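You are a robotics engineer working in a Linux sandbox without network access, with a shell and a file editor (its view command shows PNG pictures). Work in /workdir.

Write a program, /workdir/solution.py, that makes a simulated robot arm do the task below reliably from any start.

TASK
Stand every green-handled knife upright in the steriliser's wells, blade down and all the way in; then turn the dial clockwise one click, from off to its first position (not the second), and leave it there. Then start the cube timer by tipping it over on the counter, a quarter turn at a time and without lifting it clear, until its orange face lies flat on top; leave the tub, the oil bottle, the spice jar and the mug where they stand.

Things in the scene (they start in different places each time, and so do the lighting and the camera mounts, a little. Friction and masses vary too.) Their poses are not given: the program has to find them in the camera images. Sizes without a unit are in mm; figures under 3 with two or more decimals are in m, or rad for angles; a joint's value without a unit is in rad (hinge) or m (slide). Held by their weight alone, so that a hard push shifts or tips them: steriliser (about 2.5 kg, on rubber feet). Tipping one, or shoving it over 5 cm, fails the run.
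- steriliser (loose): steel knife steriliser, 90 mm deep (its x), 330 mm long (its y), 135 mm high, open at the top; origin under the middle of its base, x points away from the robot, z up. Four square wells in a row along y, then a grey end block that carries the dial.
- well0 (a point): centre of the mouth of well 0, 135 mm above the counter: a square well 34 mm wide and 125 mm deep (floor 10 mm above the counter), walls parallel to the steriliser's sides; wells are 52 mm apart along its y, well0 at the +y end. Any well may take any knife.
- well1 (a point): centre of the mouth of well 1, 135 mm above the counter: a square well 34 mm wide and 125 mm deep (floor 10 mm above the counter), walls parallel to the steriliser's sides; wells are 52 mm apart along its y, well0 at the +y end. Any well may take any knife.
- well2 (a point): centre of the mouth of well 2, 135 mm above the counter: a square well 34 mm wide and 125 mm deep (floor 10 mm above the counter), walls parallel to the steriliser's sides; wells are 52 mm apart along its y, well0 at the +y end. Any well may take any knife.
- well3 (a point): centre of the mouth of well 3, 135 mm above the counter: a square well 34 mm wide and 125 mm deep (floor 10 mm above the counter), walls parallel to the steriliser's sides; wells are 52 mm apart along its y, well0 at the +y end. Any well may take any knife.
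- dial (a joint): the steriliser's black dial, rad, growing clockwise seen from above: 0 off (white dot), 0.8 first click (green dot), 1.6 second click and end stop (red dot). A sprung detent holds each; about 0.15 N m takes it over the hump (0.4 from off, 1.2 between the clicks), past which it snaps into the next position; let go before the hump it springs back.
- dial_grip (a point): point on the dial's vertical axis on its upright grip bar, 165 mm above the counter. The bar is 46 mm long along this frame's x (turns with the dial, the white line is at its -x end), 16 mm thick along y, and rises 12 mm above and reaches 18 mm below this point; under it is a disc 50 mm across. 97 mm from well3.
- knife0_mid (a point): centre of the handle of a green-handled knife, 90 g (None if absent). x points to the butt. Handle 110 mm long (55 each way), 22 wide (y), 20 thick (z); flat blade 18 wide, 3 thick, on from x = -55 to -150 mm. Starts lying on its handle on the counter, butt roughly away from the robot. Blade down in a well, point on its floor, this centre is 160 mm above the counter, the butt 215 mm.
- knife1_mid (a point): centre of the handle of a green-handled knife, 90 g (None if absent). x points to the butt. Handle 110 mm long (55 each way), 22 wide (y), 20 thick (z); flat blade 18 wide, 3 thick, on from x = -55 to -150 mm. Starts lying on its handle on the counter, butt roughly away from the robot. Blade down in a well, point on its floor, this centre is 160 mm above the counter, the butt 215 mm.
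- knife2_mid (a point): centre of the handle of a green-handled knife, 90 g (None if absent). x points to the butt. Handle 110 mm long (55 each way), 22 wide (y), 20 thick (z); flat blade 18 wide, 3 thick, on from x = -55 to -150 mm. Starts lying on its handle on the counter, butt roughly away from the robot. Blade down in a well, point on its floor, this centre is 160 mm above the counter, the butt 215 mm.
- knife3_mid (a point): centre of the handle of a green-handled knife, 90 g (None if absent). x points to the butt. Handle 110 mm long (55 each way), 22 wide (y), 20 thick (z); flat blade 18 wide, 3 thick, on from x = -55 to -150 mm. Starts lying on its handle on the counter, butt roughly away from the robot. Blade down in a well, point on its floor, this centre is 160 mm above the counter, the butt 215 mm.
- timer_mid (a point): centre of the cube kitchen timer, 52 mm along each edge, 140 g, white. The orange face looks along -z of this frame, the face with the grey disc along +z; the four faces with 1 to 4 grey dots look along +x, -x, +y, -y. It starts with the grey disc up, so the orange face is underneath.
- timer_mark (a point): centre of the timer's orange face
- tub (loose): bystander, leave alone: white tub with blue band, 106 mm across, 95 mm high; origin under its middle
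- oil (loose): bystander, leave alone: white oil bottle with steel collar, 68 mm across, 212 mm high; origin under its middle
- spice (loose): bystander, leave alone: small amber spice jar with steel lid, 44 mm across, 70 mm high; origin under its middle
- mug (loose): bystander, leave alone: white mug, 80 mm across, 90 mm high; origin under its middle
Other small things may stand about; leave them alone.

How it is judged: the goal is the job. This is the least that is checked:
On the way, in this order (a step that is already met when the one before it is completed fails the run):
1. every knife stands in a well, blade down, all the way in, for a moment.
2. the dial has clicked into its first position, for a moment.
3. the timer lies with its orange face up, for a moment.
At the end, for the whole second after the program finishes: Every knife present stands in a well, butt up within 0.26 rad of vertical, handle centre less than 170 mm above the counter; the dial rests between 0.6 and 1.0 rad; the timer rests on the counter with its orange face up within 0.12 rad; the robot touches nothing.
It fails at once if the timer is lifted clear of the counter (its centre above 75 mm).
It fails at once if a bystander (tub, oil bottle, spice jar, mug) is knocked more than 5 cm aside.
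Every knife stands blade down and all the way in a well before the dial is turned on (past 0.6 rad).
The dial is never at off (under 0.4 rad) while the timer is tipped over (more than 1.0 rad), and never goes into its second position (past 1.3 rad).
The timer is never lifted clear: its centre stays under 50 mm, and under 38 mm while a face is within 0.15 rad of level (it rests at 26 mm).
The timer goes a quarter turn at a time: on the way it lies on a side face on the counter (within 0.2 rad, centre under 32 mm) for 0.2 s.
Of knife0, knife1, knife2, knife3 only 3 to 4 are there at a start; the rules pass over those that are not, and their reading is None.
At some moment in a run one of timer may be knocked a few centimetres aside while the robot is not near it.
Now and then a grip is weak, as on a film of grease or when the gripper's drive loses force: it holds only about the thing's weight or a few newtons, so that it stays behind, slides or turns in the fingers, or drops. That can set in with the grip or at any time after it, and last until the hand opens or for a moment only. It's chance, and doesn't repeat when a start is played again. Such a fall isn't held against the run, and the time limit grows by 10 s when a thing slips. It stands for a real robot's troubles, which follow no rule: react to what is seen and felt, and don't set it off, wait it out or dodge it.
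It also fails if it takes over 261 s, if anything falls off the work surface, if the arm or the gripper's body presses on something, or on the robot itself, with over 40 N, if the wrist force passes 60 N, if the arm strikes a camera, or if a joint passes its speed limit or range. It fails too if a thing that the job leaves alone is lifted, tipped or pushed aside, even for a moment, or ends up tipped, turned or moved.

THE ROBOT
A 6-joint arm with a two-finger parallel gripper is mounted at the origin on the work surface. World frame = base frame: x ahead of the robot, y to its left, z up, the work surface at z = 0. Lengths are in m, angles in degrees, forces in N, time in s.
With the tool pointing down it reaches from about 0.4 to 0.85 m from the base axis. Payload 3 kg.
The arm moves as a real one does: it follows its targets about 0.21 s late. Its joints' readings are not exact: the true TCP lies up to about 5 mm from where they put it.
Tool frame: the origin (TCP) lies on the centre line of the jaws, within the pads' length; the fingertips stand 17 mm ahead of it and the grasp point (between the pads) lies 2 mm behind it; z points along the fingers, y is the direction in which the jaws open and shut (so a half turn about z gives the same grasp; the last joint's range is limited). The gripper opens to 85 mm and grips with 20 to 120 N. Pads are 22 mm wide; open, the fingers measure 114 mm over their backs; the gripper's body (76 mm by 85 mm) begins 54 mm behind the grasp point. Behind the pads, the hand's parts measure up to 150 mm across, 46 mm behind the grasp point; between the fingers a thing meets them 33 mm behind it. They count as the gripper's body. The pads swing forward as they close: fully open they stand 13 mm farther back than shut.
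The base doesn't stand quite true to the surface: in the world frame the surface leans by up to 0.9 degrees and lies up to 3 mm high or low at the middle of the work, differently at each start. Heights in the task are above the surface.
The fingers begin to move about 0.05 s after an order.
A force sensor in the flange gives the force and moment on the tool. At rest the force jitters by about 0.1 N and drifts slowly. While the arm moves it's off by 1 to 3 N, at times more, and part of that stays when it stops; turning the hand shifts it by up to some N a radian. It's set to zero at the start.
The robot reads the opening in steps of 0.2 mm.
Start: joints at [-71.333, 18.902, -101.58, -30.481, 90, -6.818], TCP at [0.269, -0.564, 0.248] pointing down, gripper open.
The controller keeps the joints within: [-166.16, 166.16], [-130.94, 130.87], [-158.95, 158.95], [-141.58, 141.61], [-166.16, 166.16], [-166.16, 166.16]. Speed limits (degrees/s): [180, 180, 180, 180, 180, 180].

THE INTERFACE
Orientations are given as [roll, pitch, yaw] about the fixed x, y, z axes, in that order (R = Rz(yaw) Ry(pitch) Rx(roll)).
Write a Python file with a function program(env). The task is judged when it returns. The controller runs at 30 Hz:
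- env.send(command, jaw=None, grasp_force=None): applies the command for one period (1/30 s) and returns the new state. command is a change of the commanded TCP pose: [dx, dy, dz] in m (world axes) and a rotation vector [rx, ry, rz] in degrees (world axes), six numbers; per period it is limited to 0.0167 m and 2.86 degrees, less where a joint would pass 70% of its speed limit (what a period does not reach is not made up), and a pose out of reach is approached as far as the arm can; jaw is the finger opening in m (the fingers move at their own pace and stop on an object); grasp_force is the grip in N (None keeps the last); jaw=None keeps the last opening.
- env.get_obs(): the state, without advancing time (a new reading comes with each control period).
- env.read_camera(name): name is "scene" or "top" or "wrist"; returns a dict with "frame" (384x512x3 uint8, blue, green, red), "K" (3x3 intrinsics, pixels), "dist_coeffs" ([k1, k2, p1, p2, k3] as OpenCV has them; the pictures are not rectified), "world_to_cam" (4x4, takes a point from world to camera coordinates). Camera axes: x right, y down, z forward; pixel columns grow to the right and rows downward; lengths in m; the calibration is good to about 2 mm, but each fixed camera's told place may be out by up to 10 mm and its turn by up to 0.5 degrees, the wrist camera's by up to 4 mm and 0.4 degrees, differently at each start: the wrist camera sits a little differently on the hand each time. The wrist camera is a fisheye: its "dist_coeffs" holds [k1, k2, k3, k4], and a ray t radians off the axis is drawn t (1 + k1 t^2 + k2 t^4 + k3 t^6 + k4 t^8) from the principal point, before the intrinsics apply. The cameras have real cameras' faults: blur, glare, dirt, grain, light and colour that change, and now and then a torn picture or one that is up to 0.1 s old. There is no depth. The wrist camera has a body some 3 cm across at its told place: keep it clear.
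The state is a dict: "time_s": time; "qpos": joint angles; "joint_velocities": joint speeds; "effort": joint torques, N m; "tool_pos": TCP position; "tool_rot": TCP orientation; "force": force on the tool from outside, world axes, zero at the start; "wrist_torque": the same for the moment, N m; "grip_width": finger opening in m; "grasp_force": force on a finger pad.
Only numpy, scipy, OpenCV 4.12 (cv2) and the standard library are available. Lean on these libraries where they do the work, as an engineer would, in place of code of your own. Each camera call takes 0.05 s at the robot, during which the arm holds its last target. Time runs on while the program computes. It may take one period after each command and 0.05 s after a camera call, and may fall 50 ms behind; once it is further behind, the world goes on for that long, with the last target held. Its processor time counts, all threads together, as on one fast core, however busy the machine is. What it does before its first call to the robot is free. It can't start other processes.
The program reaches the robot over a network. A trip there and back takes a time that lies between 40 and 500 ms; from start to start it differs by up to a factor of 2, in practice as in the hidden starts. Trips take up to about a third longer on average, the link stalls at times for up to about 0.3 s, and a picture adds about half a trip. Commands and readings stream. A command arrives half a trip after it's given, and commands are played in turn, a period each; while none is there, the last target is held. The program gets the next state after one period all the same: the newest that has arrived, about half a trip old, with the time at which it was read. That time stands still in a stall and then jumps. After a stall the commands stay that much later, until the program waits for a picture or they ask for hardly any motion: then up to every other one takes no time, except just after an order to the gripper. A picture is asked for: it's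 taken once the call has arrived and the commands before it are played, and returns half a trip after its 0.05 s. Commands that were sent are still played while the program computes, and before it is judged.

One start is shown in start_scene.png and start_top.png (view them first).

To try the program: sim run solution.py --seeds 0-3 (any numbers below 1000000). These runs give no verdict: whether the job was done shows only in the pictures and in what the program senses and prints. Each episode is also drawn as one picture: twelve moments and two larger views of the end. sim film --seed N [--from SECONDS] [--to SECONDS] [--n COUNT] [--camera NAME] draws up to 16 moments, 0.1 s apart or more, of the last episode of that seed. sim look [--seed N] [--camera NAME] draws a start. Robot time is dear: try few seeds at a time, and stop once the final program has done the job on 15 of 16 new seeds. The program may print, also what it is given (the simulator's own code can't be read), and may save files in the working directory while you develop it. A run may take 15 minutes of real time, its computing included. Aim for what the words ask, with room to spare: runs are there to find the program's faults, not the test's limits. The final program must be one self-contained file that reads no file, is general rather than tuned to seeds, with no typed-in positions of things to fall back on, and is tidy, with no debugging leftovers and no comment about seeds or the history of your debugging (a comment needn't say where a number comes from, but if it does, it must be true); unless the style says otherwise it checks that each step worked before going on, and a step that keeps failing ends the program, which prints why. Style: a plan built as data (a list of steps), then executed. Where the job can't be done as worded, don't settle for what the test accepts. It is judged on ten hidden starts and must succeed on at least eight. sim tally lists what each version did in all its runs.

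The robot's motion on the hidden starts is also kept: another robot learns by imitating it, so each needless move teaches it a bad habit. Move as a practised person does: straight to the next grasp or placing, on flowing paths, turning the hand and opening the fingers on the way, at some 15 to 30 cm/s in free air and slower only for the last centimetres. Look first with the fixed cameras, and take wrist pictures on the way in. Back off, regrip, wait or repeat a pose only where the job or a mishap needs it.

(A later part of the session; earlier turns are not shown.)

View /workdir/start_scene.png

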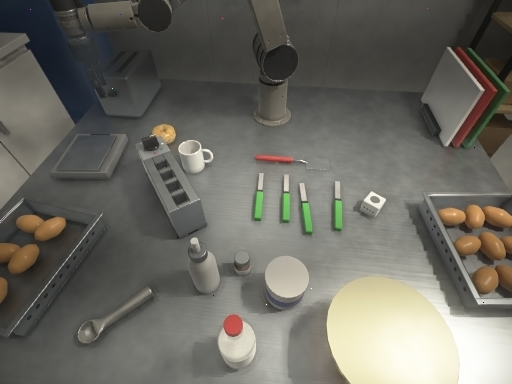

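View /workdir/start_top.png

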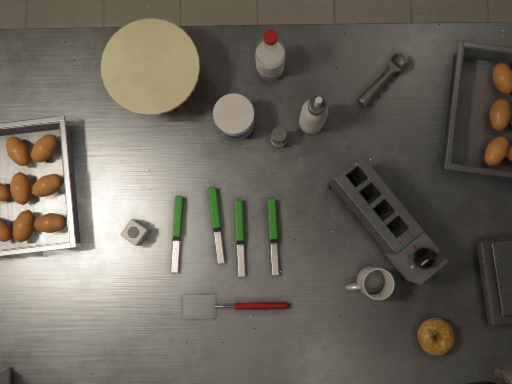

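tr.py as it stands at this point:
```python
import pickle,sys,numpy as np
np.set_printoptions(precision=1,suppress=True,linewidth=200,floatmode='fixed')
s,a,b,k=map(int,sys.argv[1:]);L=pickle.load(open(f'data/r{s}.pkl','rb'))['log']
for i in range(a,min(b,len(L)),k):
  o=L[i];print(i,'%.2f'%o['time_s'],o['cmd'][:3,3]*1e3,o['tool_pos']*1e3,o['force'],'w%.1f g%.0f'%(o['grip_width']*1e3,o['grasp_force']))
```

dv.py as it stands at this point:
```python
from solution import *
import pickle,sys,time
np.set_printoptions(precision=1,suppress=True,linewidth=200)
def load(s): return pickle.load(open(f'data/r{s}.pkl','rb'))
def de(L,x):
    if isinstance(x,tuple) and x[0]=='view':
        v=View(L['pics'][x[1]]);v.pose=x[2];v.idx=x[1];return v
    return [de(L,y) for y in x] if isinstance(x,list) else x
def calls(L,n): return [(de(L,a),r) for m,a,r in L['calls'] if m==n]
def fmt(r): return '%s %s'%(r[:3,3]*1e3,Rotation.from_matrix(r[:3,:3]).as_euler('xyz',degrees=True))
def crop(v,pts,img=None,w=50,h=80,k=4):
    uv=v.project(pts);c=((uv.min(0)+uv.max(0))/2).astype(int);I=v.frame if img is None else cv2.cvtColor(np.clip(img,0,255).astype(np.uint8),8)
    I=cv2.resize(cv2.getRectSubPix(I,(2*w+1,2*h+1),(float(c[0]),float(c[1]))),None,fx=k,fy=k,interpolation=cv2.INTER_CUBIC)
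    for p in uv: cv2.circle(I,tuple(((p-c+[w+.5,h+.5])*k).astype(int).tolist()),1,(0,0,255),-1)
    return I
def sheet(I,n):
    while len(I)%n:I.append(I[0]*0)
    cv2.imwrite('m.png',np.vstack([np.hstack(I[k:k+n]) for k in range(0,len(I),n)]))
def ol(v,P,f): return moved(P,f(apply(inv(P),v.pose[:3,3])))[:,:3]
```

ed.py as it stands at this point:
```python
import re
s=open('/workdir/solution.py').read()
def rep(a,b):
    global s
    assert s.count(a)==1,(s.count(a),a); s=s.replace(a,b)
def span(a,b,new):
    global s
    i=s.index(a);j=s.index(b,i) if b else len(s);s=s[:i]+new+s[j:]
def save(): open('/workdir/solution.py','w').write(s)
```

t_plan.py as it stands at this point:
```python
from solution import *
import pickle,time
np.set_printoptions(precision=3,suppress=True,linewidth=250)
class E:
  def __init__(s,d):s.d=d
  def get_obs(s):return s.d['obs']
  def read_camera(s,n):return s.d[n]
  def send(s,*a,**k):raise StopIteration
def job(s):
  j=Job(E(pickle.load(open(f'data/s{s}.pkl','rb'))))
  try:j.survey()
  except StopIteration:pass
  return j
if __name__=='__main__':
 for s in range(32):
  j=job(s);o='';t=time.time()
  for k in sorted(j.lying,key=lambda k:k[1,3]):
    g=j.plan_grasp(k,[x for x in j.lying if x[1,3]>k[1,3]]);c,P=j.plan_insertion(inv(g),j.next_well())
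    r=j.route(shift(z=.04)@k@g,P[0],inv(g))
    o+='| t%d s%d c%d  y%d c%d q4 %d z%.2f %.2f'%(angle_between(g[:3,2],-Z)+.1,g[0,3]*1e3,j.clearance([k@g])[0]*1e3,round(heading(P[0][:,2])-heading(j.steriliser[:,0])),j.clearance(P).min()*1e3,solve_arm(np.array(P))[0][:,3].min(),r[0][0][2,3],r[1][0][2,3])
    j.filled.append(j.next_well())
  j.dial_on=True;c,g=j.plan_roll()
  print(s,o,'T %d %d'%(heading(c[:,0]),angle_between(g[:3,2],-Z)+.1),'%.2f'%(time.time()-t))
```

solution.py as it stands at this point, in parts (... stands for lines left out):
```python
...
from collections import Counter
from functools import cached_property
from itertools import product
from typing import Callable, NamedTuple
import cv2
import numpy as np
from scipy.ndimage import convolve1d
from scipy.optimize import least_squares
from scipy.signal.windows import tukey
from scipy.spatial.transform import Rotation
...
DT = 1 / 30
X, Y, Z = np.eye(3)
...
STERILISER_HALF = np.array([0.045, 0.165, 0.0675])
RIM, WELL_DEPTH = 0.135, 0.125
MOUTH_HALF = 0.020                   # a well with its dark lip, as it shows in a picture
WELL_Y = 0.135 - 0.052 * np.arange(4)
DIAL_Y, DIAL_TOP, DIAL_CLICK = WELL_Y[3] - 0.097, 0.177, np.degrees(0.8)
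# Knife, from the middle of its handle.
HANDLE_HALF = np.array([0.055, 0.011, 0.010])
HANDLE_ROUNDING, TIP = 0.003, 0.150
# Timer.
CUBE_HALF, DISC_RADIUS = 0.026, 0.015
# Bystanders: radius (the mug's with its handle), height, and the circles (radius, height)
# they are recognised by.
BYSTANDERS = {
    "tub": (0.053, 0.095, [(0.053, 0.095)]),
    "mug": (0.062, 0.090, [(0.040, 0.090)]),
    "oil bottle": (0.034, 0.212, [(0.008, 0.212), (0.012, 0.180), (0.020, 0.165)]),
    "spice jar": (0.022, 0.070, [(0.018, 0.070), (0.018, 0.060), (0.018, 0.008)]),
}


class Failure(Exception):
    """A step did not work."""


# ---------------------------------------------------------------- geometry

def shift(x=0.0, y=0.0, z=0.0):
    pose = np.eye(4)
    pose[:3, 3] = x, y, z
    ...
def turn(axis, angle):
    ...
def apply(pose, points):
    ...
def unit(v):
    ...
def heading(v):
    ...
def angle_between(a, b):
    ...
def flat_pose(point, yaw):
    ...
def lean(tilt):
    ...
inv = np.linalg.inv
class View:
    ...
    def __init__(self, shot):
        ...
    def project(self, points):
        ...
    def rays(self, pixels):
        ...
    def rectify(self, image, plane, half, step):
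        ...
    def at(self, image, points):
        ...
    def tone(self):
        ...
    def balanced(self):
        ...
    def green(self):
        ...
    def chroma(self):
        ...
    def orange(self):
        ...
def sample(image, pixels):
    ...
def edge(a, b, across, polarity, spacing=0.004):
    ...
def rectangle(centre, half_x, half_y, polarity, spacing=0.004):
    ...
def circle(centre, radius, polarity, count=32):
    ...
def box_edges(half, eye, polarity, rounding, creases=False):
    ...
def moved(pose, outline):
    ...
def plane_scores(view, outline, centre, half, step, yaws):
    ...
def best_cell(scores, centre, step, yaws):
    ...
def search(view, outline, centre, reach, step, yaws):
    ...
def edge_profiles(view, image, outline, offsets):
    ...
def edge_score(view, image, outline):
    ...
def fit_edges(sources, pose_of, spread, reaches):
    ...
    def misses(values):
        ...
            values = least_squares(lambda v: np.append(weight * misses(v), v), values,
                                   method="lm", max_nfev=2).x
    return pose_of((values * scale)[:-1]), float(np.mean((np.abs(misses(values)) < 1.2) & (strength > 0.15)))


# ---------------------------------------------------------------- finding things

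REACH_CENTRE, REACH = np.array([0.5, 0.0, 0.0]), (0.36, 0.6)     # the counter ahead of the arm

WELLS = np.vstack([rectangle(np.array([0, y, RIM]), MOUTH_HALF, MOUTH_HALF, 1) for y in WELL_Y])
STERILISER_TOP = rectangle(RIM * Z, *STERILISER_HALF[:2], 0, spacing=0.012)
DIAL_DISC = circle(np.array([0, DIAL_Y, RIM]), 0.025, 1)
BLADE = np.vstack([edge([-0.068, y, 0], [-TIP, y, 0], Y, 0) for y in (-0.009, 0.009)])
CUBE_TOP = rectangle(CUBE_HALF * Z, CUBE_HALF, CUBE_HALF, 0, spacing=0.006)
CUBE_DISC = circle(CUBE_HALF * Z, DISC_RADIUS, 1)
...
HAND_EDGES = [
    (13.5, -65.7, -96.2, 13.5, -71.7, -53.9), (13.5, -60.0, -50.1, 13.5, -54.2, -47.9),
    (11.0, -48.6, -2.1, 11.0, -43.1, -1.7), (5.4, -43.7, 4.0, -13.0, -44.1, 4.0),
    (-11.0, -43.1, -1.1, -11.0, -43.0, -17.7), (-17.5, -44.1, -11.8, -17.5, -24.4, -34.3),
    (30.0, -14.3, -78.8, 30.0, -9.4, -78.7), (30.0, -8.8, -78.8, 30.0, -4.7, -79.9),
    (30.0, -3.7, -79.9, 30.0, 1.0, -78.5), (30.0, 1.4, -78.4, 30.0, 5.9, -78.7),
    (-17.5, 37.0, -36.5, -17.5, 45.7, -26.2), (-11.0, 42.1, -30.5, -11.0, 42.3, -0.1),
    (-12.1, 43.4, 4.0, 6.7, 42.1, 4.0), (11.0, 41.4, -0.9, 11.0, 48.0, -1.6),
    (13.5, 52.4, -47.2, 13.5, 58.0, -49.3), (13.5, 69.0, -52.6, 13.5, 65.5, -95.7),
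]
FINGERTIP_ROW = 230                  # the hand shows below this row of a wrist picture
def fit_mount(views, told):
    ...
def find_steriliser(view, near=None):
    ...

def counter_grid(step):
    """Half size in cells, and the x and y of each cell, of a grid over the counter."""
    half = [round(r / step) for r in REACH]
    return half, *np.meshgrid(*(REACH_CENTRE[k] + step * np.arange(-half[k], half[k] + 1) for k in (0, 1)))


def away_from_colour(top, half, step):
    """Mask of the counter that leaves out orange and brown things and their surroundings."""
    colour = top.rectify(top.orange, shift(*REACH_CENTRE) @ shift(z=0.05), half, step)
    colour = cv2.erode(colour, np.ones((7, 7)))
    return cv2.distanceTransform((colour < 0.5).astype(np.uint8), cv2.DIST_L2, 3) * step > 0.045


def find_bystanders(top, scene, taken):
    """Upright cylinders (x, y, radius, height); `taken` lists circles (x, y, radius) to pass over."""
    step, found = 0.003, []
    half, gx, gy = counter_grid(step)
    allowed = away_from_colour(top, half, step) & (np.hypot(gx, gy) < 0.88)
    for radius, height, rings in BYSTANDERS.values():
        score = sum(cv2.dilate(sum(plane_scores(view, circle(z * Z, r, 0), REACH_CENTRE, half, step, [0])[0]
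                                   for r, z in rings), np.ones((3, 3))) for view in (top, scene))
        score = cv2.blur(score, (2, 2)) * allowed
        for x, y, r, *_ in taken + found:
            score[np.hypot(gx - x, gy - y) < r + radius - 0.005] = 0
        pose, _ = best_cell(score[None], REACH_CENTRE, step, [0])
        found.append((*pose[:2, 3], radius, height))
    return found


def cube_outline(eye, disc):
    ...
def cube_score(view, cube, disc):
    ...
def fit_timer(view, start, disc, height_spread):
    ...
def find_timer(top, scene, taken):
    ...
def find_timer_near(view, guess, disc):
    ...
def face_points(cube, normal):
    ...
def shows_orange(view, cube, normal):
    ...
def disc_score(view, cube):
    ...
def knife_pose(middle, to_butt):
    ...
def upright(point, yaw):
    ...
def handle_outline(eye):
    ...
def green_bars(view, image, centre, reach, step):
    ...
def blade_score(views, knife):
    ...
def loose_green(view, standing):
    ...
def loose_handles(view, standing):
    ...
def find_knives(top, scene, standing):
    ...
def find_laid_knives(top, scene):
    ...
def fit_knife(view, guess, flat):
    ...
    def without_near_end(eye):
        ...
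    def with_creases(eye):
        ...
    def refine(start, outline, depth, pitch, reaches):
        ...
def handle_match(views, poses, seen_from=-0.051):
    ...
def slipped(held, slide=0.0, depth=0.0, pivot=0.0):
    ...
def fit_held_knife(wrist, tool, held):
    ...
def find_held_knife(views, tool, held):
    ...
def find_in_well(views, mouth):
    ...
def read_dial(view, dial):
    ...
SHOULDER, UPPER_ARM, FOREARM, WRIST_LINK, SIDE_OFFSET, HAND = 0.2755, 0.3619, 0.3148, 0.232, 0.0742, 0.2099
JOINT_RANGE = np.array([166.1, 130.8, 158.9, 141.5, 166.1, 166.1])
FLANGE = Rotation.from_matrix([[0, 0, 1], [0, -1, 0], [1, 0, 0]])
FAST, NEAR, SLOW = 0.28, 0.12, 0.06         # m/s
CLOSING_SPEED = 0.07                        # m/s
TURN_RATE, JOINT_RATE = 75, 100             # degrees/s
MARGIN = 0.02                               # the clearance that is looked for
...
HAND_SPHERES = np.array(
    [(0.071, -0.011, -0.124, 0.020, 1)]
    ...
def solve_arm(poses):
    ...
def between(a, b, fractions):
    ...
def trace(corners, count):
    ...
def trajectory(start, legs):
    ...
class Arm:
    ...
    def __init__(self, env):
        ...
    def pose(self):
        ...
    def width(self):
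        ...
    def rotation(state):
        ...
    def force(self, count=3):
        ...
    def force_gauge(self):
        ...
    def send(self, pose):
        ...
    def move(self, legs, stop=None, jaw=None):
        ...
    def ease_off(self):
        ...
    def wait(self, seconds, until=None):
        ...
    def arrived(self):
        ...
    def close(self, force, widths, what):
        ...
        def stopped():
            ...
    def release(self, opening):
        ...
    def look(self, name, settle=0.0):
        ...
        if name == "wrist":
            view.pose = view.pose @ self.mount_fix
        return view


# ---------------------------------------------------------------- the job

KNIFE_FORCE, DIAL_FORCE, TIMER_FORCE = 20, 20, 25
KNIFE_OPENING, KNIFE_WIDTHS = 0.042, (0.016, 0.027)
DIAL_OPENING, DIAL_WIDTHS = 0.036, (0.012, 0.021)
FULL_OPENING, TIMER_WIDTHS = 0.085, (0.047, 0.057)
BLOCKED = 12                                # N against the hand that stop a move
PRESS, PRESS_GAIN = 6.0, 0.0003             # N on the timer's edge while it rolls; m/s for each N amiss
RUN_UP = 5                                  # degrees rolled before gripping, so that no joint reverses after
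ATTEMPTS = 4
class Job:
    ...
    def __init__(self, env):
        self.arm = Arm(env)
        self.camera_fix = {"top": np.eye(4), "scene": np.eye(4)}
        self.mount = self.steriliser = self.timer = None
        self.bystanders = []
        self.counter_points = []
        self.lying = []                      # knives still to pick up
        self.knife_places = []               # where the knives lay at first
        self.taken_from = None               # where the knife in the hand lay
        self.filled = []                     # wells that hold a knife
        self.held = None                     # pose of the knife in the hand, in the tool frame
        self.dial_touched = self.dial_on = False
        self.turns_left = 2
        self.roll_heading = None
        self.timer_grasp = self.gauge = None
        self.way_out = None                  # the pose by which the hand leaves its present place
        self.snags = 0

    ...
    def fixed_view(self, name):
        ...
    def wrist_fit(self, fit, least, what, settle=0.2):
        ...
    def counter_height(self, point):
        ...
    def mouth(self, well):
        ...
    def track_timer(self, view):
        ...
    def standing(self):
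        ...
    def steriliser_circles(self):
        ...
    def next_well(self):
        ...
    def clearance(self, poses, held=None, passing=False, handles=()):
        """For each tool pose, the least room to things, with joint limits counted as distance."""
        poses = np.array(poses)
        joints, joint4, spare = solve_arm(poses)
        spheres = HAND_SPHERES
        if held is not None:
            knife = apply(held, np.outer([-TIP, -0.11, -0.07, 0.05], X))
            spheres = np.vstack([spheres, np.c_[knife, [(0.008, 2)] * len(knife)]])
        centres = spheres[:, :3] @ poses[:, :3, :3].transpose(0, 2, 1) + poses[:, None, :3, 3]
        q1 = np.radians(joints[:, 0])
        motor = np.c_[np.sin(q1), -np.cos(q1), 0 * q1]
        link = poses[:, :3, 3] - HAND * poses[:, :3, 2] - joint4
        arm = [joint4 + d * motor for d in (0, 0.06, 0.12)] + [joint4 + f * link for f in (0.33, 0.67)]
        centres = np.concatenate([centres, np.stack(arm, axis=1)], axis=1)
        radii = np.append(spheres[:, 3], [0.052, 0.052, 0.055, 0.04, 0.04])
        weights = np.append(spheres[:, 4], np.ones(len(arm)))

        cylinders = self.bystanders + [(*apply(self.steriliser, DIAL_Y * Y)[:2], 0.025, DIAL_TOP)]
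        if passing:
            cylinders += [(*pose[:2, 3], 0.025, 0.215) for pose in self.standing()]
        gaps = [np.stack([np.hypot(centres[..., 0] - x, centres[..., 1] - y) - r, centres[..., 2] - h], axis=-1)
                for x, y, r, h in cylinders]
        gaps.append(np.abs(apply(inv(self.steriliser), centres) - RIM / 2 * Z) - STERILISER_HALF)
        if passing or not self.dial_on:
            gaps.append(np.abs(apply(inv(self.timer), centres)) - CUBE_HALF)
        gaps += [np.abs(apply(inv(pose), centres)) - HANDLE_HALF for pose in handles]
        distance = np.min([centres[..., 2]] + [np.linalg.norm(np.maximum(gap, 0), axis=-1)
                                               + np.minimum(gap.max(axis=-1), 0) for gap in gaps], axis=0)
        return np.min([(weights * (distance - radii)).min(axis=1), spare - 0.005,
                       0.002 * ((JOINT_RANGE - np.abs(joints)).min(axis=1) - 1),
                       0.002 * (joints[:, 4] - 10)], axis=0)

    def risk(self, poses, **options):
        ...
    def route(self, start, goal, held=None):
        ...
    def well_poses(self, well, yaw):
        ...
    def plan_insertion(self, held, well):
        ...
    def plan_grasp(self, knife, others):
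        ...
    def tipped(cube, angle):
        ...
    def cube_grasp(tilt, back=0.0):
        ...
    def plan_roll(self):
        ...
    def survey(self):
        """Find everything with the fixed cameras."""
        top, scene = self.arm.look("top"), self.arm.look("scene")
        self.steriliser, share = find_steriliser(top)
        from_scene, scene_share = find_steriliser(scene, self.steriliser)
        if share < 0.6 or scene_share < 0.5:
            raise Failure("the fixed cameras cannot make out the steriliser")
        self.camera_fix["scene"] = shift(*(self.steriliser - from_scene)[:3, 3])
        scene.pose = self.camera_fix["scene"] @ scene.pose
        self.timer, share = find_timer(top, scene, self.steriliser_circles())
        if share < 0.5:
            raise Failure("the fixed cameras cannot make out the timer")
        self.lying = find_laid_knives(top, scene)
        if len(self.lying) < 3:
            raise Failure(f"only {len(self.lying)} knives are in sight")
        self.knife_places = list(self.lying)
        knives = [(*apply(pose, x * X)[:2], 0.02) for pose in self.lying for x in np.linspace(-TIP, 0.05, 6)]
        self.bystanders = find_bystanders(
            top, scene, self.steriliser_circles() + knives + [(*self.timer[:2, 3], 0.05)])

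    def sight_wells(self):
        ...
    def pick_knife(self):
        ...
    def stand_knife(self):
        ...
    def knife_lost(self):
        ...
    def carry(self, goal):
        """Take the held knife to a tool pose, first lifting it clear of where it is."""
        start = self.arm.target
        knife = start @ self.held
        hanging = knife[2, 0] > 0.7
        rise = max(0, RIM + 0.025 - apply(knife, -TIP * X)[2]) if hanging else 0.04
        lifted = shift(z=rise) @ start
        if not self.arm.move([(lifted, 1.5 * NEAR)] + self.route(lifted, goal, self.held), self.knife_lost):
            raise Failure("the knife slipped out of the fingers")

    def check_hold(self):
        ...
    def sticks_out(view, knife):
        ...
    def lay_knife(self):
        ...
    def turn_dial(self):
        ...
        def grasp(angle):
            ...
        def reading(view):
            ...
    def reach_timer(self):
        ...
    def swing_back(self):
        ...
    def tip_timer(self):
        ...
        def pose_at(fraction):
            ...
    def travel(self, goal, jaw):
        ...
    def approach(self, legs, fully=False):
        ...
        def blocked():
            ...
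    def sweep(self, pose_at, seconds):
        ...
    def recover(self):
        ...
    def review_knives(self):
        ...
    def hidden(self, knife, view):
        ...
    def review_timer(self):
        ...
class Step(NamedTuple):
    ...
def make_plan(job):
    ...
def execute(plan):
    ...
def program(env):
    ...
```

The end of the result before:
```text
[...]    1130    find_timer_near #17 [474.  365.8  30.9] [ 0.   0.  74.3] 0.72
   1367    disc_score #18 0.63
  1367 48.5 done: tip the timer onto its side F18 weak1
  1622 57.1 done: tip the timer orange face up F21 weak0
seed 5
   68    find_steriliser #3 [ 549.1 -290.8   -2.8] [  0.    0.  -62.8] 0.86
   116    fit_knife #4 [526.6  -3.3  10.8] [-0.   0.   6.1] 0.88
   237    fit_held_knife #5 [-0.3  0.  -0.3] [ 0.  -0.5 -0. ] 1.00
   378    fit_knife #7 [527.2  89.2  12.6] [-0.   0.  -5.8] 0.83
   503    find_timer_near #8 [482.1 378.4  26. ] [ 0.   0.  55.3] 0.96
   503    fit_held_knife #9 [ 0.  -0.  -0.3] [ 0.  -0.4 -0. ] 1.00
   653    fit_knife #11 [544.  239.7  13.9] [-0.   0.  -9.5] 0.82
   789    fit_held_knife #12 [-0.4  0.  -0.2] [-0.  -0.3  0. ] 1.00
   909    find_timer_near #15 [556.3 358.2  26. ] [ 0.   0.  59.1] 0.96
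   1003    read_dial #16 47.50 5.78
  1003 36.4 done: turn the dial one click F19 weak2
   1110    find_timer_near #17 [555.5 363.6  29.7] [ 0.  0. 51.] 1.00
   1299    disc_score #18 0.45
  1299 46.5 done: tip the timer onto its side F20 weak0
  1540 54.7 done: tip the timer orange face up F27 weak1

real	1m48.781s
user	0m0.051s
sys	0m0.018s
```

```bash
cd /workdir; python3 tr.py 2 525 575 3; python3 -c "
from dv import *
L=load(2);I=[];J=[]
(vs,T,h),r=calls(L,'find_held_knife')[0];w,sc=vs
c=calls(L,'fit_held_knife')
for k in (c[1][1][0],r[0],c[2][1][0]):
    K=T@k
    I.append(crop(w,ol(w,K,handle_outline),w=50,h=70));J.append(cv2.resize(crop(sc,np.vstack([ol(sc,K,handle_outline),moved(K,BLADE)[:,:3]]),w=29,h=40,k=7),I[-1].shape[1::-1]))
sheet(I+J,3)
"; grep drawn last.log; cp $(grep "seed 2 drawn" last.log | awk '{print $NF}') f.png
```

View /workdir/m.png

View /workdir/f.png

```text
525 19.67 [562.2  77.0  26.7] [562.2  76.9  31.8] [ 0.5  1.4 -1.2] w41.9 g0
528 19.77 [562.2  77.0  26.7] [562.2  76.8  29.2] [ 0.8  2.0 -0.8] w41.9 g0
531 19.87 [562.2  77.0  26.7] [562.2  76.7  28.0] [-0.1  2.2 -1.3] w41.4 g0
534 19.97 [562.2  77.0  26.7] [562.2  76.7  27.6] [ 0.2  2.1 -1.5] w34.6 g0
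537 20.07 [562.2  77.0  26.7] [562.3  76.7  27.4] [ 0.5  2.1 -1.0] w27.7 g0
540 20.17 [562.2  77.0  26.7] [562.3  76.7  27.4] [-0.7  1.2  5.0] w21.4 g21
543 20.27 [562.2  77.0  26.7] [562.3  76.7  27.3] [-1.3  1.5  6.7] w21.4 g21
546 20.37 [562.2  77.0  28.5] [562.3  76.7  27.3] [-1.6  1.5  6.9] w21.4 g21
549 20.47 [562.2  77.0  36.3] [562.3  76.7  27.4] [-1.3  1.6  6.6] w21.4 g21
552 20.57 [562.3  75.8  51.1] [562.3  76.7  27.3] [-1.3  1.2  6.6] w21.4 g21
555 20.67 [562.8  69.4  69.8] [561.6  76.7  28.2] [ 1.1  2.2 -3.5] w21.4 g21
558 20.77 [563.9  55.7  90.0] [559.4  76.4  37.6] [ 0.5  2.7 -4.0] w21.4 g21
561 20.87 [565.3  37.7 110.8] [563.6  73.5  55.9] [ 1.3  1.0 -2.2] w21.4 g21
564 20.97 [566.8  19.1 131.7] [562.4  64.4  73.9] [ 1.1  1.6 -2.8] w21.4 g21
567 21.07 [568.2   0.4 152.4] [564.2  50.6  93.5] [ 0.3  3.3 -2.0] w21.4 g21
570 21.17 [569.7 -18.7 172.8] [565.8  34.0 113.7] [-0.2  2.6 -1.9] w21.4 g21
573 21.27 [571.3 -38.2 192.8] [567.5  16.1 134.2] [-0.8  3.4 -2.6] w21.4 g21
seed 2 drawn, picture: /workdir/pics/film_45_2.png
seed 3 drawn, picture: /workdir/pics/film_45_3.png
seed 4 drawn, picture: /workdir/pics/film_45_4.png
seed 5 drawn, picture: /workdir/pics/film_45_5.png
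```

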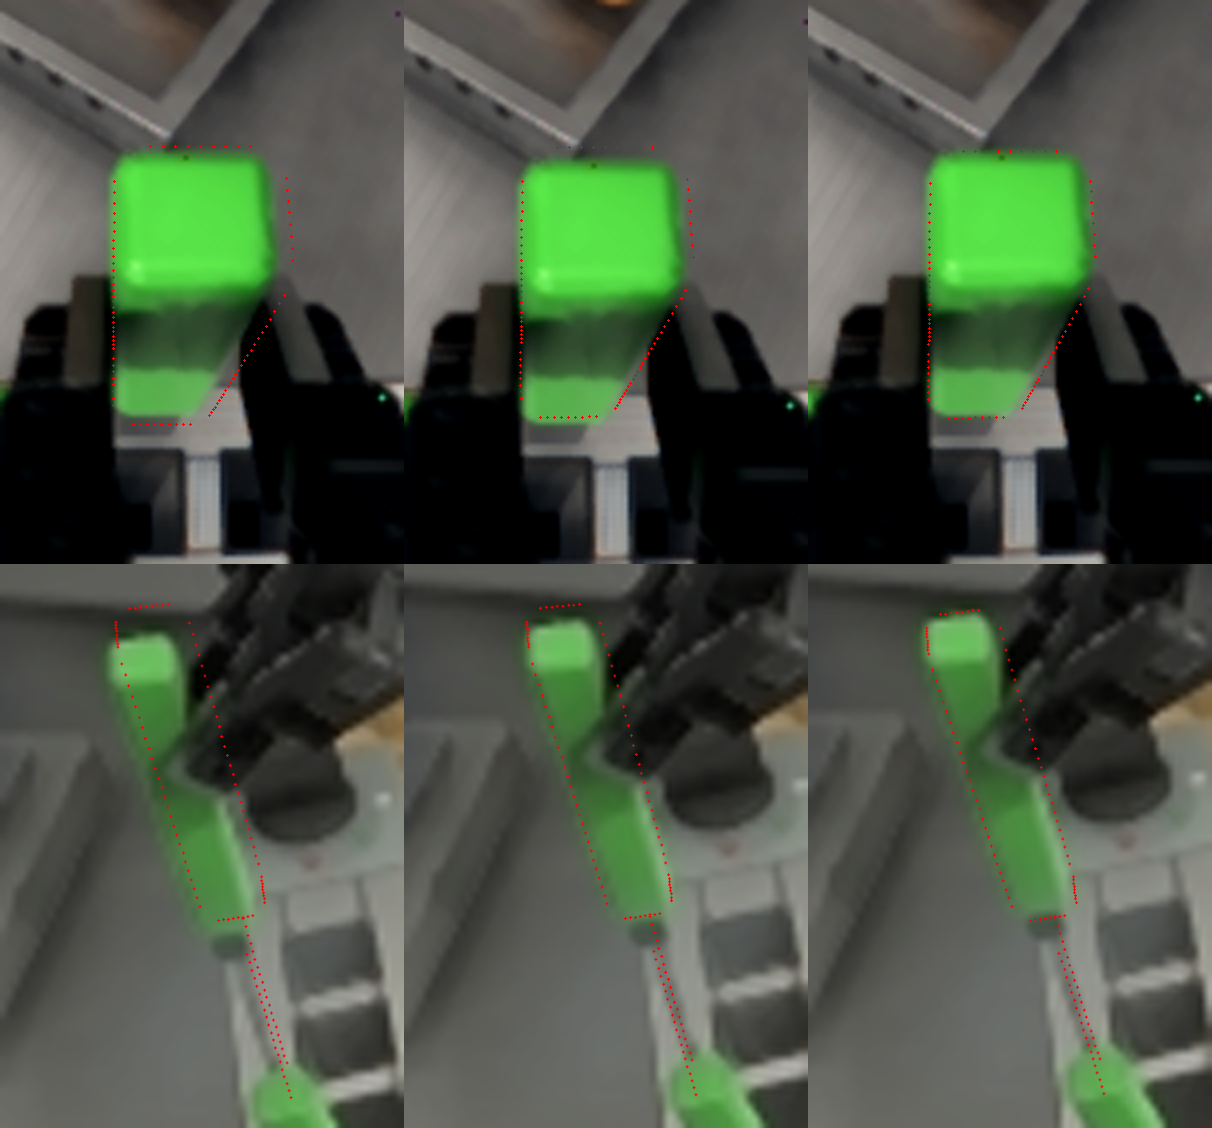

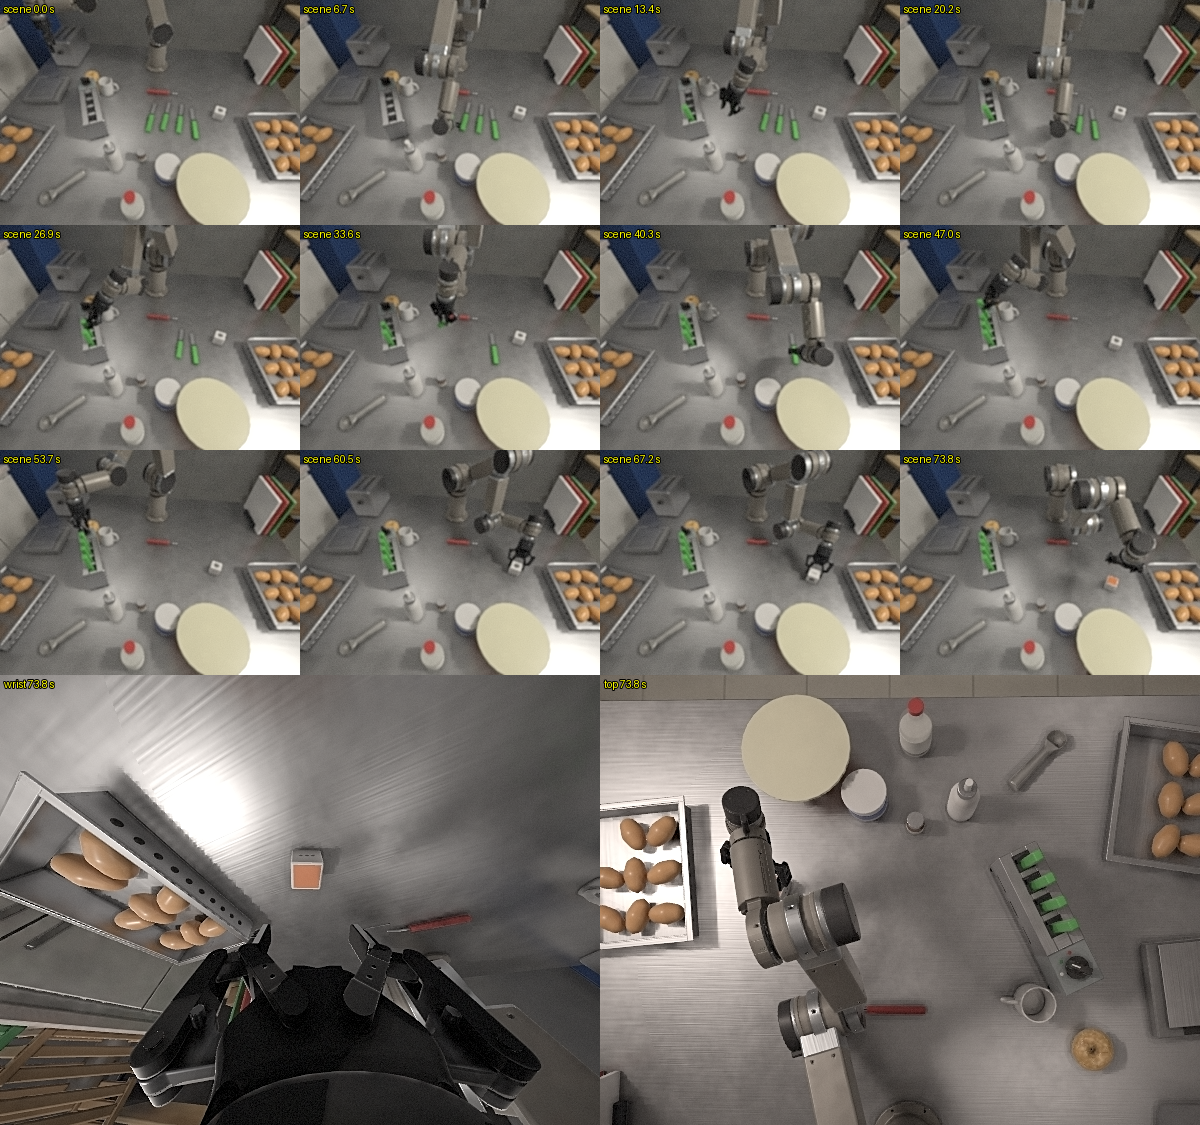

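```bash
cd /workdir; python3 tr.py 2 573 616 1 | awk '{printf "%s%s ",$(NF-1),$NF}'; cat > t5.py <<'E'
from dv import *
np.set_printoptions(precision=2)
V=[]
for s in range(0,32,4):
  d=pickle.load(open(f'data/s{s}.pkl','rb'));top,sc=View(d['top']),View(d['scene'])
  P,a=find_steriliser(top);Q,b=find_steriliser(sc,P);sc.pose=shift(*(P-Q)[:3,3])@sc.pose;V.append((top,sc))
rs=np.arange(.11,.131,.003);print(rs*1e3)
for z in np.arange(.08,.16,.01): print('%.3f'%z,np.array([np.mean([sum(cv2.dilate(plane_scores(v,circle(z*Z,r,0),np.array([.9,.28,0]),[20,20],.003,[0])[0],np.ones((2,2))) for v in vs).max() for vs in V]) for r in rs]))
I=[]
for vs in V[:2]:
 for z in (.04,.05,.06,.07):
  a,b=[v.rectify(v.tone,shift(.62,.58,z)@turn(Z,-90)@turn(X,180),(200,250),.001) for v in vs]
  f=lambda x:np.clip(128+40*(x-cv2.blur(x,(41,41))),0,255).astype(np.uint8)
  I.append(np.dstack([f(a),f(a),f(b)]))
sheet(I,4)
for s in range(32):
  top=View(pickle.load(open(f'data/s{s}.pkl','rb'))['top'])
  c=top.rectify(top.orange,shift(.5,0,.04),(120,230),.003);c=cv2.erode(c,np.ones((7,7)))>.5
  n,l,st,ce=cv2.connectedComponentsWithStats(c.astype(np.uint8));p=(ce[1:]-[120,230])*.003+[.5,0]
  print(s,[(round(float(x),2),round(float(y),2),int(a)) for (x,y),a in zip(p,st[1:,4]) if -.4<y<.63])
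E
python3 t5.py
```

View /workdir/m.png

```text
w21.4g21 w21.4g20 w21.4g20 w21.4g20 w21.4g20 w21.4g20 w21.4g20 w21.4g20 w21.4g20 w21.4g20 w21.4g20 w21.4g20 w21.4g20 w21.4g20 w21.4g20 w21.4g20 w21.4g20 w21.4g20 w21.4g20 w21.4g20 w21.4g20 w21.4g20 w21.4g20 w21.4g20 w21.4g20 w21.4g20 w21.4g20 w21.4g20 w21.4g20 w21.4g20 w21.4g20 w21.4g20 w21.4g20 w21.4g20 w21.4g20 w21.4g20 w21.4g20 w21.4g20 w21.4g20 w21.4g20 w21.4g20 w21.4g20 w21.4g20 [110. 113. 116. 119. 122. 125. 128. 131.]
0.080 [0.42 0.42 0.43 0.45 0.53 0.67 0.84 0.79]
0.090 [0.44 0.46 0.46 0.49 0.62 0.77 0.88 0.78]
0.100 [0.47 0.5  0.52 0.56 0.76 0.88 0.95 0.83]
0.110 [0.51 0.55 0.59 0.68 0.96 1.07 1.06 0.82]
0.120 [0.53 0.58 0.64 0.81 1.17 1.18 1.05 0.73]
0.130 [0.54 0.61 0.69 0.99 1.19 1.1  0.84 0.63]
0.140 [0.55 0.63 0.77 1.01 1.01 0.91 0.66 0.55]
0.150 [0.58 0.68 0.77 0.89 0.88 0.74 0.56 0.49]
0 [(0.3, 0.03, 30), (0.53, 0.62, 406)]
1 [(0.3, 0.05, 53)]
2 [(0.31, -0.02, 2), (0.31, 0.07, 9), (0.53, 0.63, 392), (0.73, 0.61, 177)]
3 [(0.3, 0.02, 8), (0.81, 0.18, 131), (0.52, 0.62, 542), (0.62, 0.62, 576)]
4 [(0.3, 0.0, 3), (0.3, 0.02, 9), (0.52, 0.62, 644), (0.62, 0.63, 518)]
5 [(0.3, 0.02, 29), (0.86, 0.15, 12), (0.53, 0.62, 307)]
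6 [(0.3, 0.03, 12), (0.52, 0.63, 597)]
7 [(0.3, 0.02, 23), (0.52, 0.62, 547), (0.62, 0.63, 561)]
8 [(0.3, 0.01, 10), (0.85, 0.17, 34), (0.52, 0.62, 515), (0.62, 0.62, 482), (0.72, 0.62, 476)]
9 [(0.53, 0.63, 394), (0.63, 0.63, 375)]
10 [(0.3, 0.03, 25), (0.52, 0.63, 504)]
11 [(0.51, 0.61, 317)]
12 [(0.3, 0.06, 24), (0.82, 0.17, 113), (0.52, 0.63, 492)]
13 [(0.31, 0.06, 14)]
14 [(0.31, 0.02, 34), (0.3, 0.09, 4), (0.52, 0.63, 461)]
15 [(0.3, 0.04, 17), (0.52, 0.63, 510)]
16 [(0.3, 0.01, 24), (0.82, 0.15, 66), (0.51, 0.62, 584), (0.61, 0.62, 576), (0.71, 0.62, 548)]
17 [(0.29, 0.04, 36)]
18 [(0.31, -0.01, 1), (0.53, 0.63, 340)]
19 [(0.31, 0.03, 28), (0.82, 0.2, 78), (0.53, 0.63, 498)]
20 [(0.3, 0.0, 9), (0.85, 0.16, 35), (0.52, 0.61, 493), (0.62, 0.62, 458), (0.72, 0.62, 423)]
21 [(0.31, -0.01, 2), (0.31, 0.04, 26)]
22 [(0.3, -0.01, 9), (0.52, 0.62, 455)]
23 [(0.58, -0.31, 10), (0.63, -0.28, 25), (0.31, 0.03, 46), (0.53, 0.62, 571), (0.62, 0.62, 582), (0.73, 0.63, 555)]
24 [(0.3, 0.01, 14)]
25 [(0.3, 0.02, 38), (0.51, 0.62, 499), (0.61, 0.62, 483), (0.71, 0.62, 442)]
26 [(0.3, 0.05, 6), (0.51, 0.62, 508), (0.61, 0.63, 455)]
27 [(0.31, -0.0, 37), (0.84, 0.19, 6), (0.53, 0.62, 511), (0.63, 0.63, 515), (0.73, 0.63, 549)]
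28 [(0.3, 0.03, 51)]
29 [(0.31, 0.03, 45), (0.51, 0.62, 508), (0.61, 0.62, 448), (0.71, 0.63, 345)]
30 [(0.3, -0.01, 7), (0.8, 0.16, 62), (0.51, 0.62, 537), (0.61, 0.62, 513), (0.71, 0.62, 465)]
31 [(0.31, 0.03, 16), (0.31, 0.09, 2), (0.53, 0.63, 538)]
```

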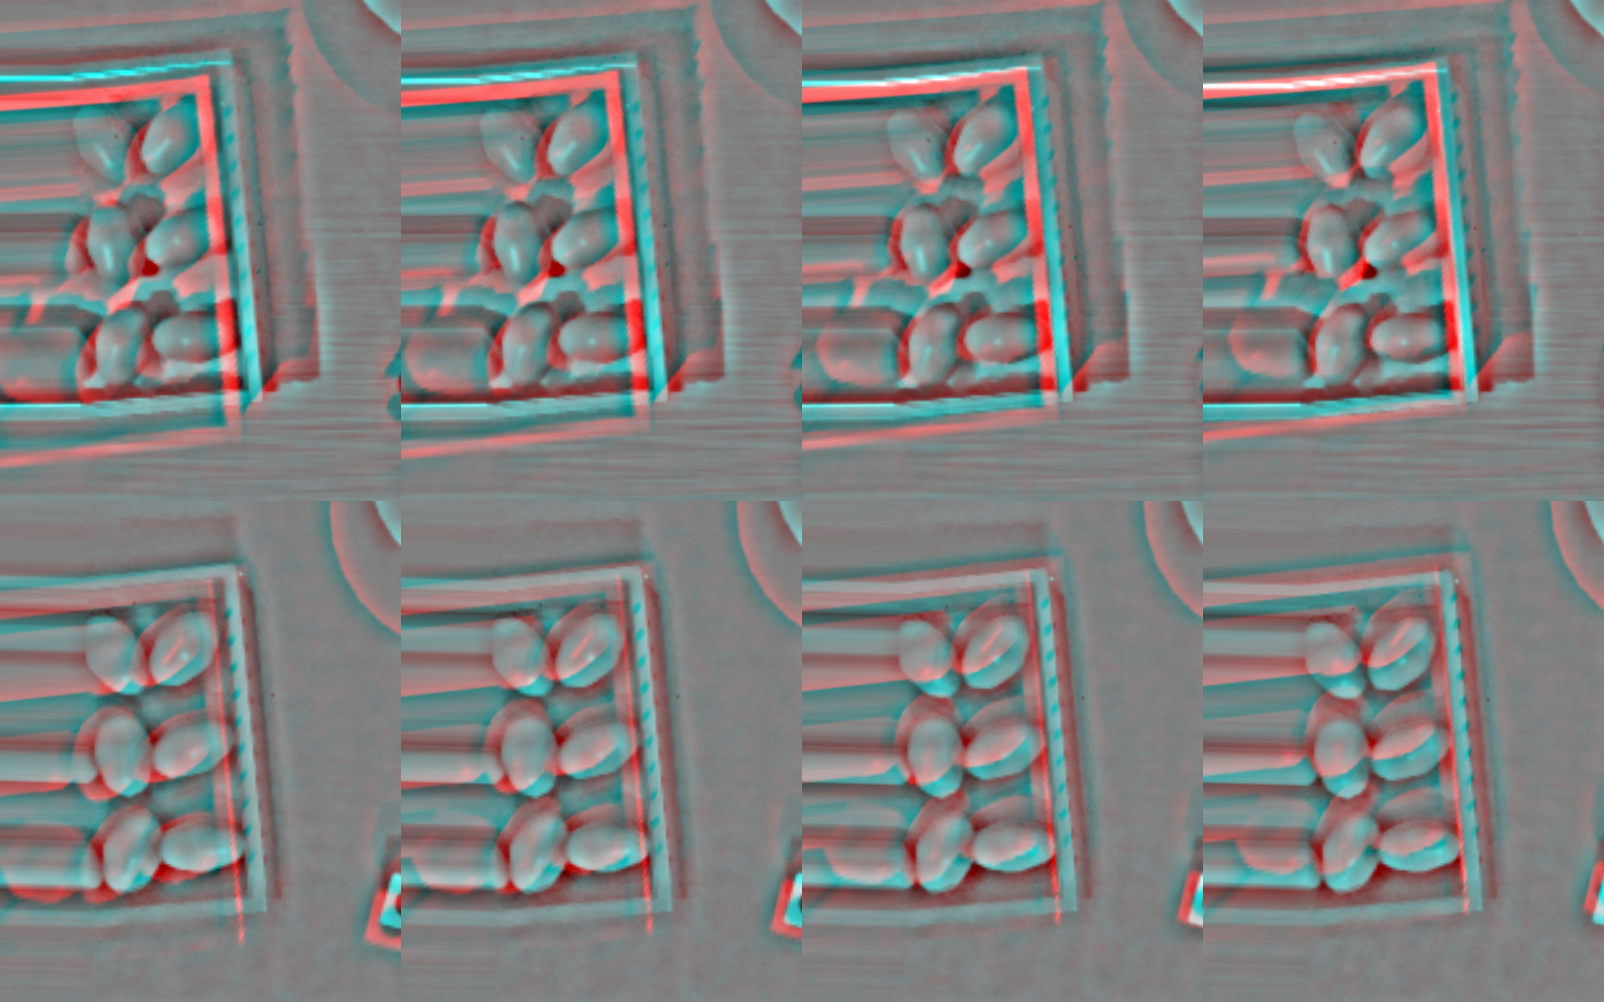

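```bash
cd /workdir; python3 - <<'E'
from ed import *
rep('''BYSTANDERS = {
''','''BYSTANDERS = {
    "bowl": (0.124, 0.125, [(0.123, 0.125)]),
''')
rep("np.array([0.5, 0.0, 0.0]), (0.36, 0.6)     #","np.array([0.55, 0.0, 0.0]), (0.42, 0.69)     #")
span("def away_from_colour","def find_bystanders",'''def food_cells(top, half, step):
    """Mask of the orange and brown things on the counter."""
    colour = top.rectify(top.orange, shift(*REACH_CENTRE) @ shift(z=0.04), half, step)
    return (cv2.erode(colour, np.ones((7, 7))) > 0.5).astype(np.uint8)


def away_from_food(top, half, step):
    return cv2.distanceTransform(1 - food_cells(top, half, step), cv2.DIST_L2, 3) * step > 0.045


def find_trays(top):
    """Boxes (pose, half size) around each large group of food, big enough to hold its tray."""
    step, trays = 0.003, []
    half, gx, gy = counter_grid(step)
    food = food_cells(top, half, step)
    count, groups = cv2.connectedComponents(cv2.dilate(food, np.ones((27, 27))))
    for group in range(1, count):
        cells = (groups == group) & (food > 0)
        if cv2.connectedComponents(cells.astype(np.uint8))[0] > 3 and cells.sum() * step ** 2 > 0.004:
            centre, size, yaw = cv2.minAreaRect(np.c_[gx[cells], gy[cells]].astype(np.float32))
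            trays.append((flat_pose([*centre, 0], yaw), np.append(np.divide(size, 2) + 0.04, TRAY_HEIGHT)))
    return trays


''')
import ed
ed.s=ed.s.replace("away_from_colour","away_from_food")
rep("    allowed = away_from_food(top, half, step) & (np.hypot(gx, gy) < 0.88)\n","    allowed = away_from_food(top, half, step)\n")
rep("(2, 2)) * allowed","(2, 2)) * allowed * (np.hypot(gx, gy) - radius < 0.85)")
rep("\n\nclass Failure","TRAY_HEIGHT = 0.078\n\n\nclass Failure")
rep("self.bystanders = []","self.bystanders, self.trays = [], []")
rep("[(*self.timer[:2, 3], 0.05)])\n","[(*self.timer[:2, 3], 0.05)])\n        self.trays = find_trays(top)\n")
span("        gaps.append(np.abs(apply(inv(self.ster","        distance = np.min",'''        boxes = self.trays + [(self.steriliser @ shift(z=RIM / 2), STERILISER_HALF)]
        boxes += [(pose, HANDLE_HALF) for pose in handles]
        if passing or not self.dial_on:
            boxes.append((self.timer, CUBE_HALF))
        gaps += [np.abs(apply(inv(pose), centres)) - half for pose, half in boxes]
''')
rep("KNIFE_FORCE, DIAL_FORCE, TIMER_FORCE = 20, 20, 25","KNIFE_FORCE, CARRY_FORCE, DIAL_FORCE, TIMER_FORCE = 20, 40, 20, 25")
rep("""        if not self.arm.move([(lifted, 1.5 * NEAR)] + self.route(lifted, goal, self.held), self.knife_lost):
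""","""        self.arm.grip_force = CARRY_FORCE
        kept = self.arm.move([(lifted, 1.5 * NEAR)] + self.route(lifted, goal, self.held), self.knife_lost)
        self.arm.grip_force = KNIFE_FORCE       # light enough for the knife to give way if it snags
        if not kept:
""")
save()
E
cat > t6.py <<'E'
from t_plan import *
rng=np.random.default_rng(0);bad=0;R=[]
for s in range(32):
  t=time.time();j=job(s);t=time.time()-t
  print(s,len(j.lying),j.steriliser[:2,3],j.timer[:2,3],np.array(j.bystanders)[:,:2].ravel().round(2),[(p[:2,3].round(2),h[:2].round(2)) for p,h in j.trays if p[1,3]>-.4],'%.2f'%t)
  j.dial_on=True;T=j.timer
  for k in range(12):
    a=rng.uniform(0,6.28);d=rng.uniform(.03,.065);j.timer=shift(d*np.cos(a),d*np.sin(a))@T@turn(Z,rng.uniform(0,90))
    try:
      c,g=j.plan_roll();R.append([heading(c[:,0]),angle_between(g[:3,2],-Z),g[1,1],j.risk([j.tipped(c@shift(.052*k),a)@g for k in(0,1) for a in(-5,90)])])
    except Failure: print('   no room',j.timer[:2,3],heading(j.timer[:,0])%90)
R=np.array(R);print(np.histogram(R[:,0],np.arange(-180,181,30))[0],np.unique(R[:,1].round(),return_counts=True),(R[:,2]>0).sum(),np.histogram(R[:,3],5,(0,1))[0])
E
python3 t6.py
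```

```text
0 4 [ 0.539 -0.311] [0.486 0.364] [ 0.92  0.29  0.79  0.1   0.32 -0.26  0.8  -0.11  0.74  0.  ] [(array([0.63, 0.62]), array([0.11, 0.17]))] 0.85
1 3 [ 0.526 -0.27 ] [0.51  0.384] [ 0.87  0.32  0.8   0.11  0.32 -0.25  0.77 -0.11  0.75  0.  ] [(array([0.61, 0.62]), array([0.11, 0.17]))] 0.76
   no room [0.515 0.445] 15.36100374944088
   no room [0.53  0.444] 42.94979575900796
   no room [0.552 0.416] 3.5337903930814463
2 4 [ 0.52  -0.308] [0.458 0.387] [ 0.88  0.26  0.81  0.1   0.33 -0.28  0.8  -0.13  0.75 -0.01] [(array([0.63, 0.63]), array([0.17, 0.11]))] 0.86
3 3 [ 0.503 -0.319] [0.509 0.361] [ 0.87  0.29  0.8   0.1   0.35 -0.28  0.78 -0.13  0.74 -0.01] [(array([0.62, 0.62]), array([0.11, 0.17]))] 0.81
   no room [0.563 0.375] 60.30548472128401
   no room [0.497 0.41 ] 54.880037691468424
4 3 [ 0.551 -0.295] [0.467 0.367] [ 0.89  0.27  0.81  0.1   0.35 -0.27  0.79 -0.12  0.73 -0.01] [(array([0.62, 0.62]), array([0.17, 0.11]))] 0.77
5 3 [ 0.546 -0.287] [0.491 0.379] [ 0.92  0.25  0.8   0.09  0.32 -0.25  0.8  -0.14  0.75 -0.01] [(array([0.63, 0.62]), array([0.17, 0.11]))] 0.77
6 3 [ 0.534 -0.31 ] [0.494 0.364] [ 0.88  0.28  0.8   0.1   0.36 -0.28  0.81 -0.14  0.75  0.  ] [(array([0.62, 0.62]), array([0.11, 0.17]))] 0.77
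   no room [0.536 0.392] 60.17299439783388
   no room [0.52  0.423] 24.504382435980546
7 3 [ 0.537 -0.288] [0.421 0.363] [ 0.91  0.28  0.78  0.08  0.34 -0.26  0.78 -0.15  0.75 -0.  ] [(array([0.62, 0.63]), array([0.17, 0.11]))] 0.81
8 4 [ 0.519 -0.287] [0.422 0.347] [ 0.91  0.27  0.79  0.08  0.33 -0.28  0.79 -0.13  0.74 -0.02] [(array([0.62, 0.62]), array([0.17, 0.11]))] 0.84
9 4 [ 0.561 -0.302] [0.518 0.387] [ 0.93  0.26  0.81  0.11  0.35 -0.26  0.78 -0.1   0.76  0.  ] [(array([0.63, 0.63]), array([0.17, 0.11]))] 0.85
   no room [0.467 0.427] 11.513739104770082
10 3 [ 0.554 -0.308] [0.469 0.363] [ 0.89  0.29  0.81  0.1   0.34 -0.28  0.77 -0.14  0.74 -0.01] [(array([0.62, 0.63]), array([0.17, 0.11]))] 0.73
11 4 [ 0.496 -0.298] [0.443 0.367] [ 0.91  0.26  0.77  0.11  0.32 -0.25  0.78 -0.14  0.74 -0.  ] [(array([0.61, 0.62]), array([0.16, 0.11]))] 0.82
   no room [0.467 0.412] 12.798036389803201
12 4 [ 0.512 -0.273] [0.427 0.39 ] [ 0.9   0.27  0.81  0.08  0.74 -0.51  0.77 -0.1   0.75  0.  ] [(array([0.62, 0.63]), array([0.17, 0.11]))] 0.89
   no room [0.448 0.45 ] 9.874196023496879
13 3 [ 0.561 -0.279] [0.504 0.396] [ 0.94  0.26  0.82  0.1   0.35 -0.25  0.81 -0.13  0.74  0.  ] [(array([0.64, 0.64]), array([0.17, 0.1 ]))] 0.77
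14 3 [ 0.558 -0.299] [0.45  0.372] [ 0.92  0.31  0.78  0.09  0.33 -0.26  0.78 -0.14  0.74 -0.02] [(array([0.62, 0.63]), array([0.17, 0.11]))] 0.87
15 4 [ 0.542 -0.287] [0.496 0.379] [ 0.89  0.29  0.78  0.08  0.34 -0.25  0.78 -0.14  0.75 -0.02] [(array([0.62, 0.62]), array([0.11, 0.17]))] 0.83
   no room [0.49  0.439] 54.24796922138364
   no room [0.525 0.43 ] 31.92456136191311
16 4 [ 0.527 -0.31 ] [0.452 0.369] [ 0.9   0.25  0.8   0.07  0.35 -0.27  0.8  -0.12  0.72 -0.  ] [(array([0.61, 0.62]), array([0.17, 0.12]))] 0.89
   no room [0.47  0.409] 10.824166209828022
17 3 [ 0.538 -0.307] [0.5   0.386] [ 0.88  0.31  0.79  0.09  0.34 -0.26  0.78 -0.13  0.71 -0.01] [(array([0.61, 0.63]), array([0.17, 0.11]))] 0.76
   no room [0.535 0.43 ] 48.33023552078234
18 3 [ 0.524 -0.286] [0.515 0.353] [ 0.91  0.29  0.8   0.11  0.91 -0.04  0.8  -0.14  0.75  0.  ] [(array([0.62, 0.62]), array([0.17, 0.11]))] 0.73
19 3 [ 0.533 -0.273] [0.503 0.375] [ 0.9   0.3   0.79  0.11  0.33 -0.24  0.79 -0.1   0.75 -0.02] [(array([0.63, 0.62]), array([0.11, 0.17]))] 0.76
   no room [0.523 0.434] 4.004580754929478
20 4 [ 0.517 -0.31 ] [0.487 0.363] [ 0.93  0.25  0.79  0.09  0.36 -0.27  0.8  -0.15  0.74 -0.01] [(array([0.62, 0.62]), array([0.17, 0.12]))] 0.86
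   no room [0.511 0.416] 41.903293087743364
21 4 [ 0.559 -0.289] [0.458 0.376] [ 0.91  0.27  0.82  0.1   0.35 -0.28  0.79 -0.14  0.76 -0.  ] [(array([0.64, 0.63]), array([0.17, 0.11]))] 0.87
22 4 [ 0.517 -0.314] [0.459 0.377] [ 0.9   0.28  0.8   0.1   0.34 -0.27  0.77 -0.14  0.75 -0.01] [(array([0.62, 0.62]), array([0.17, 0.11]))] 0.84
   no room [0.478 0.419] 11.38978132606826
   no room [0.467 0.411] 23.383491116621492
23 3 [ 0.54  -0.299] [0.426 0.374] [ 0.92  0.3   0.82  0.08  0.34 -0.28  0.79 -0.12  0.75 -0.01] [(array([0.63, 0.62]), array([0.11, 0.17]))] 0.80
24 4 [ 0.513 -0.293] [0.417 0.384] [ 0.89  0.29  0.78  0.11  0.33 -0.27  0.77 -0.13  0.73 -0.01] [(array([0.61, 0.63]), array([0.17, 0.11]))] 0.89
25 4 [ 0.505 -0.32 ] [0.463 0.365] [ 0.88  0.27  0.8   0.1   0.33 -0.28  0.78 -0.13  0.73  0.  ] [(array([0.61, 0.62]), array([0.17, 0.12]))] 0.87
26 4 [ 0.517 -0.304] [0.507 0.354] [ 0.89  0.26  0.77  0.1   0.9  -0.03  0.79 -0.14  0.72 -0.01] [(array([0.61, 0.62]), array([0.17, 0.11]))] 0.84
27 3 [ 0.549 -0.314] [0.502 0.364] [ 0.93  0.25  0.82  0.07  0.36 -0.29  0.78 -0.14  0.74 -0.01] [(array([0.63, 0.62]), array([0.17, 0.12]))] 0.80
28 3 [ 0.549 -0.277] [0.422 0.383] [ 0.92  0.32  0.78  0.09  0.32 -0.26  0.81 -0.12  0.73  0.01] [(array([0.61, 0.63]), array([0.17, 0.11]))] 0.78
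29 4 [ 0.506 -0.3  ] [0.516 0.365] [ 0.89  0.27  0.79  0.09  0.58  0.53  0.79 -0.14  0.75 -0.  ] [(array([0.62, 0.62]), array([0.17, 0.12]))] 0.87
   no room [0.51  0.428] 2.8498838527047923
30 3 [ 0.506 -0.306] [0.455 0.341] [ 0.88  0.26  0.79  0.08  0.36 -0.26  0.77 -0.15  0.73 -0.02] [(array([0.61, 0.62]), array([0.17, 0.12]))] 0.76
31 3 [ 0.562 -0.315] [0.496 0.389] [ 0.92  0.3   0.8   0.08  0.34 -0.27  0.8  -0.12  0.77 -0.02] [(array([0.63, 0.62]), array([0.17, 0.11]))] 0.77
[  6   0  45  92 133  52   0   0   0   0   5  32] (array([35., 40., 45., 50., 55.]), array([ 69,  66, 208,  16,   6])) 5 [286  27  16  14  22]
```

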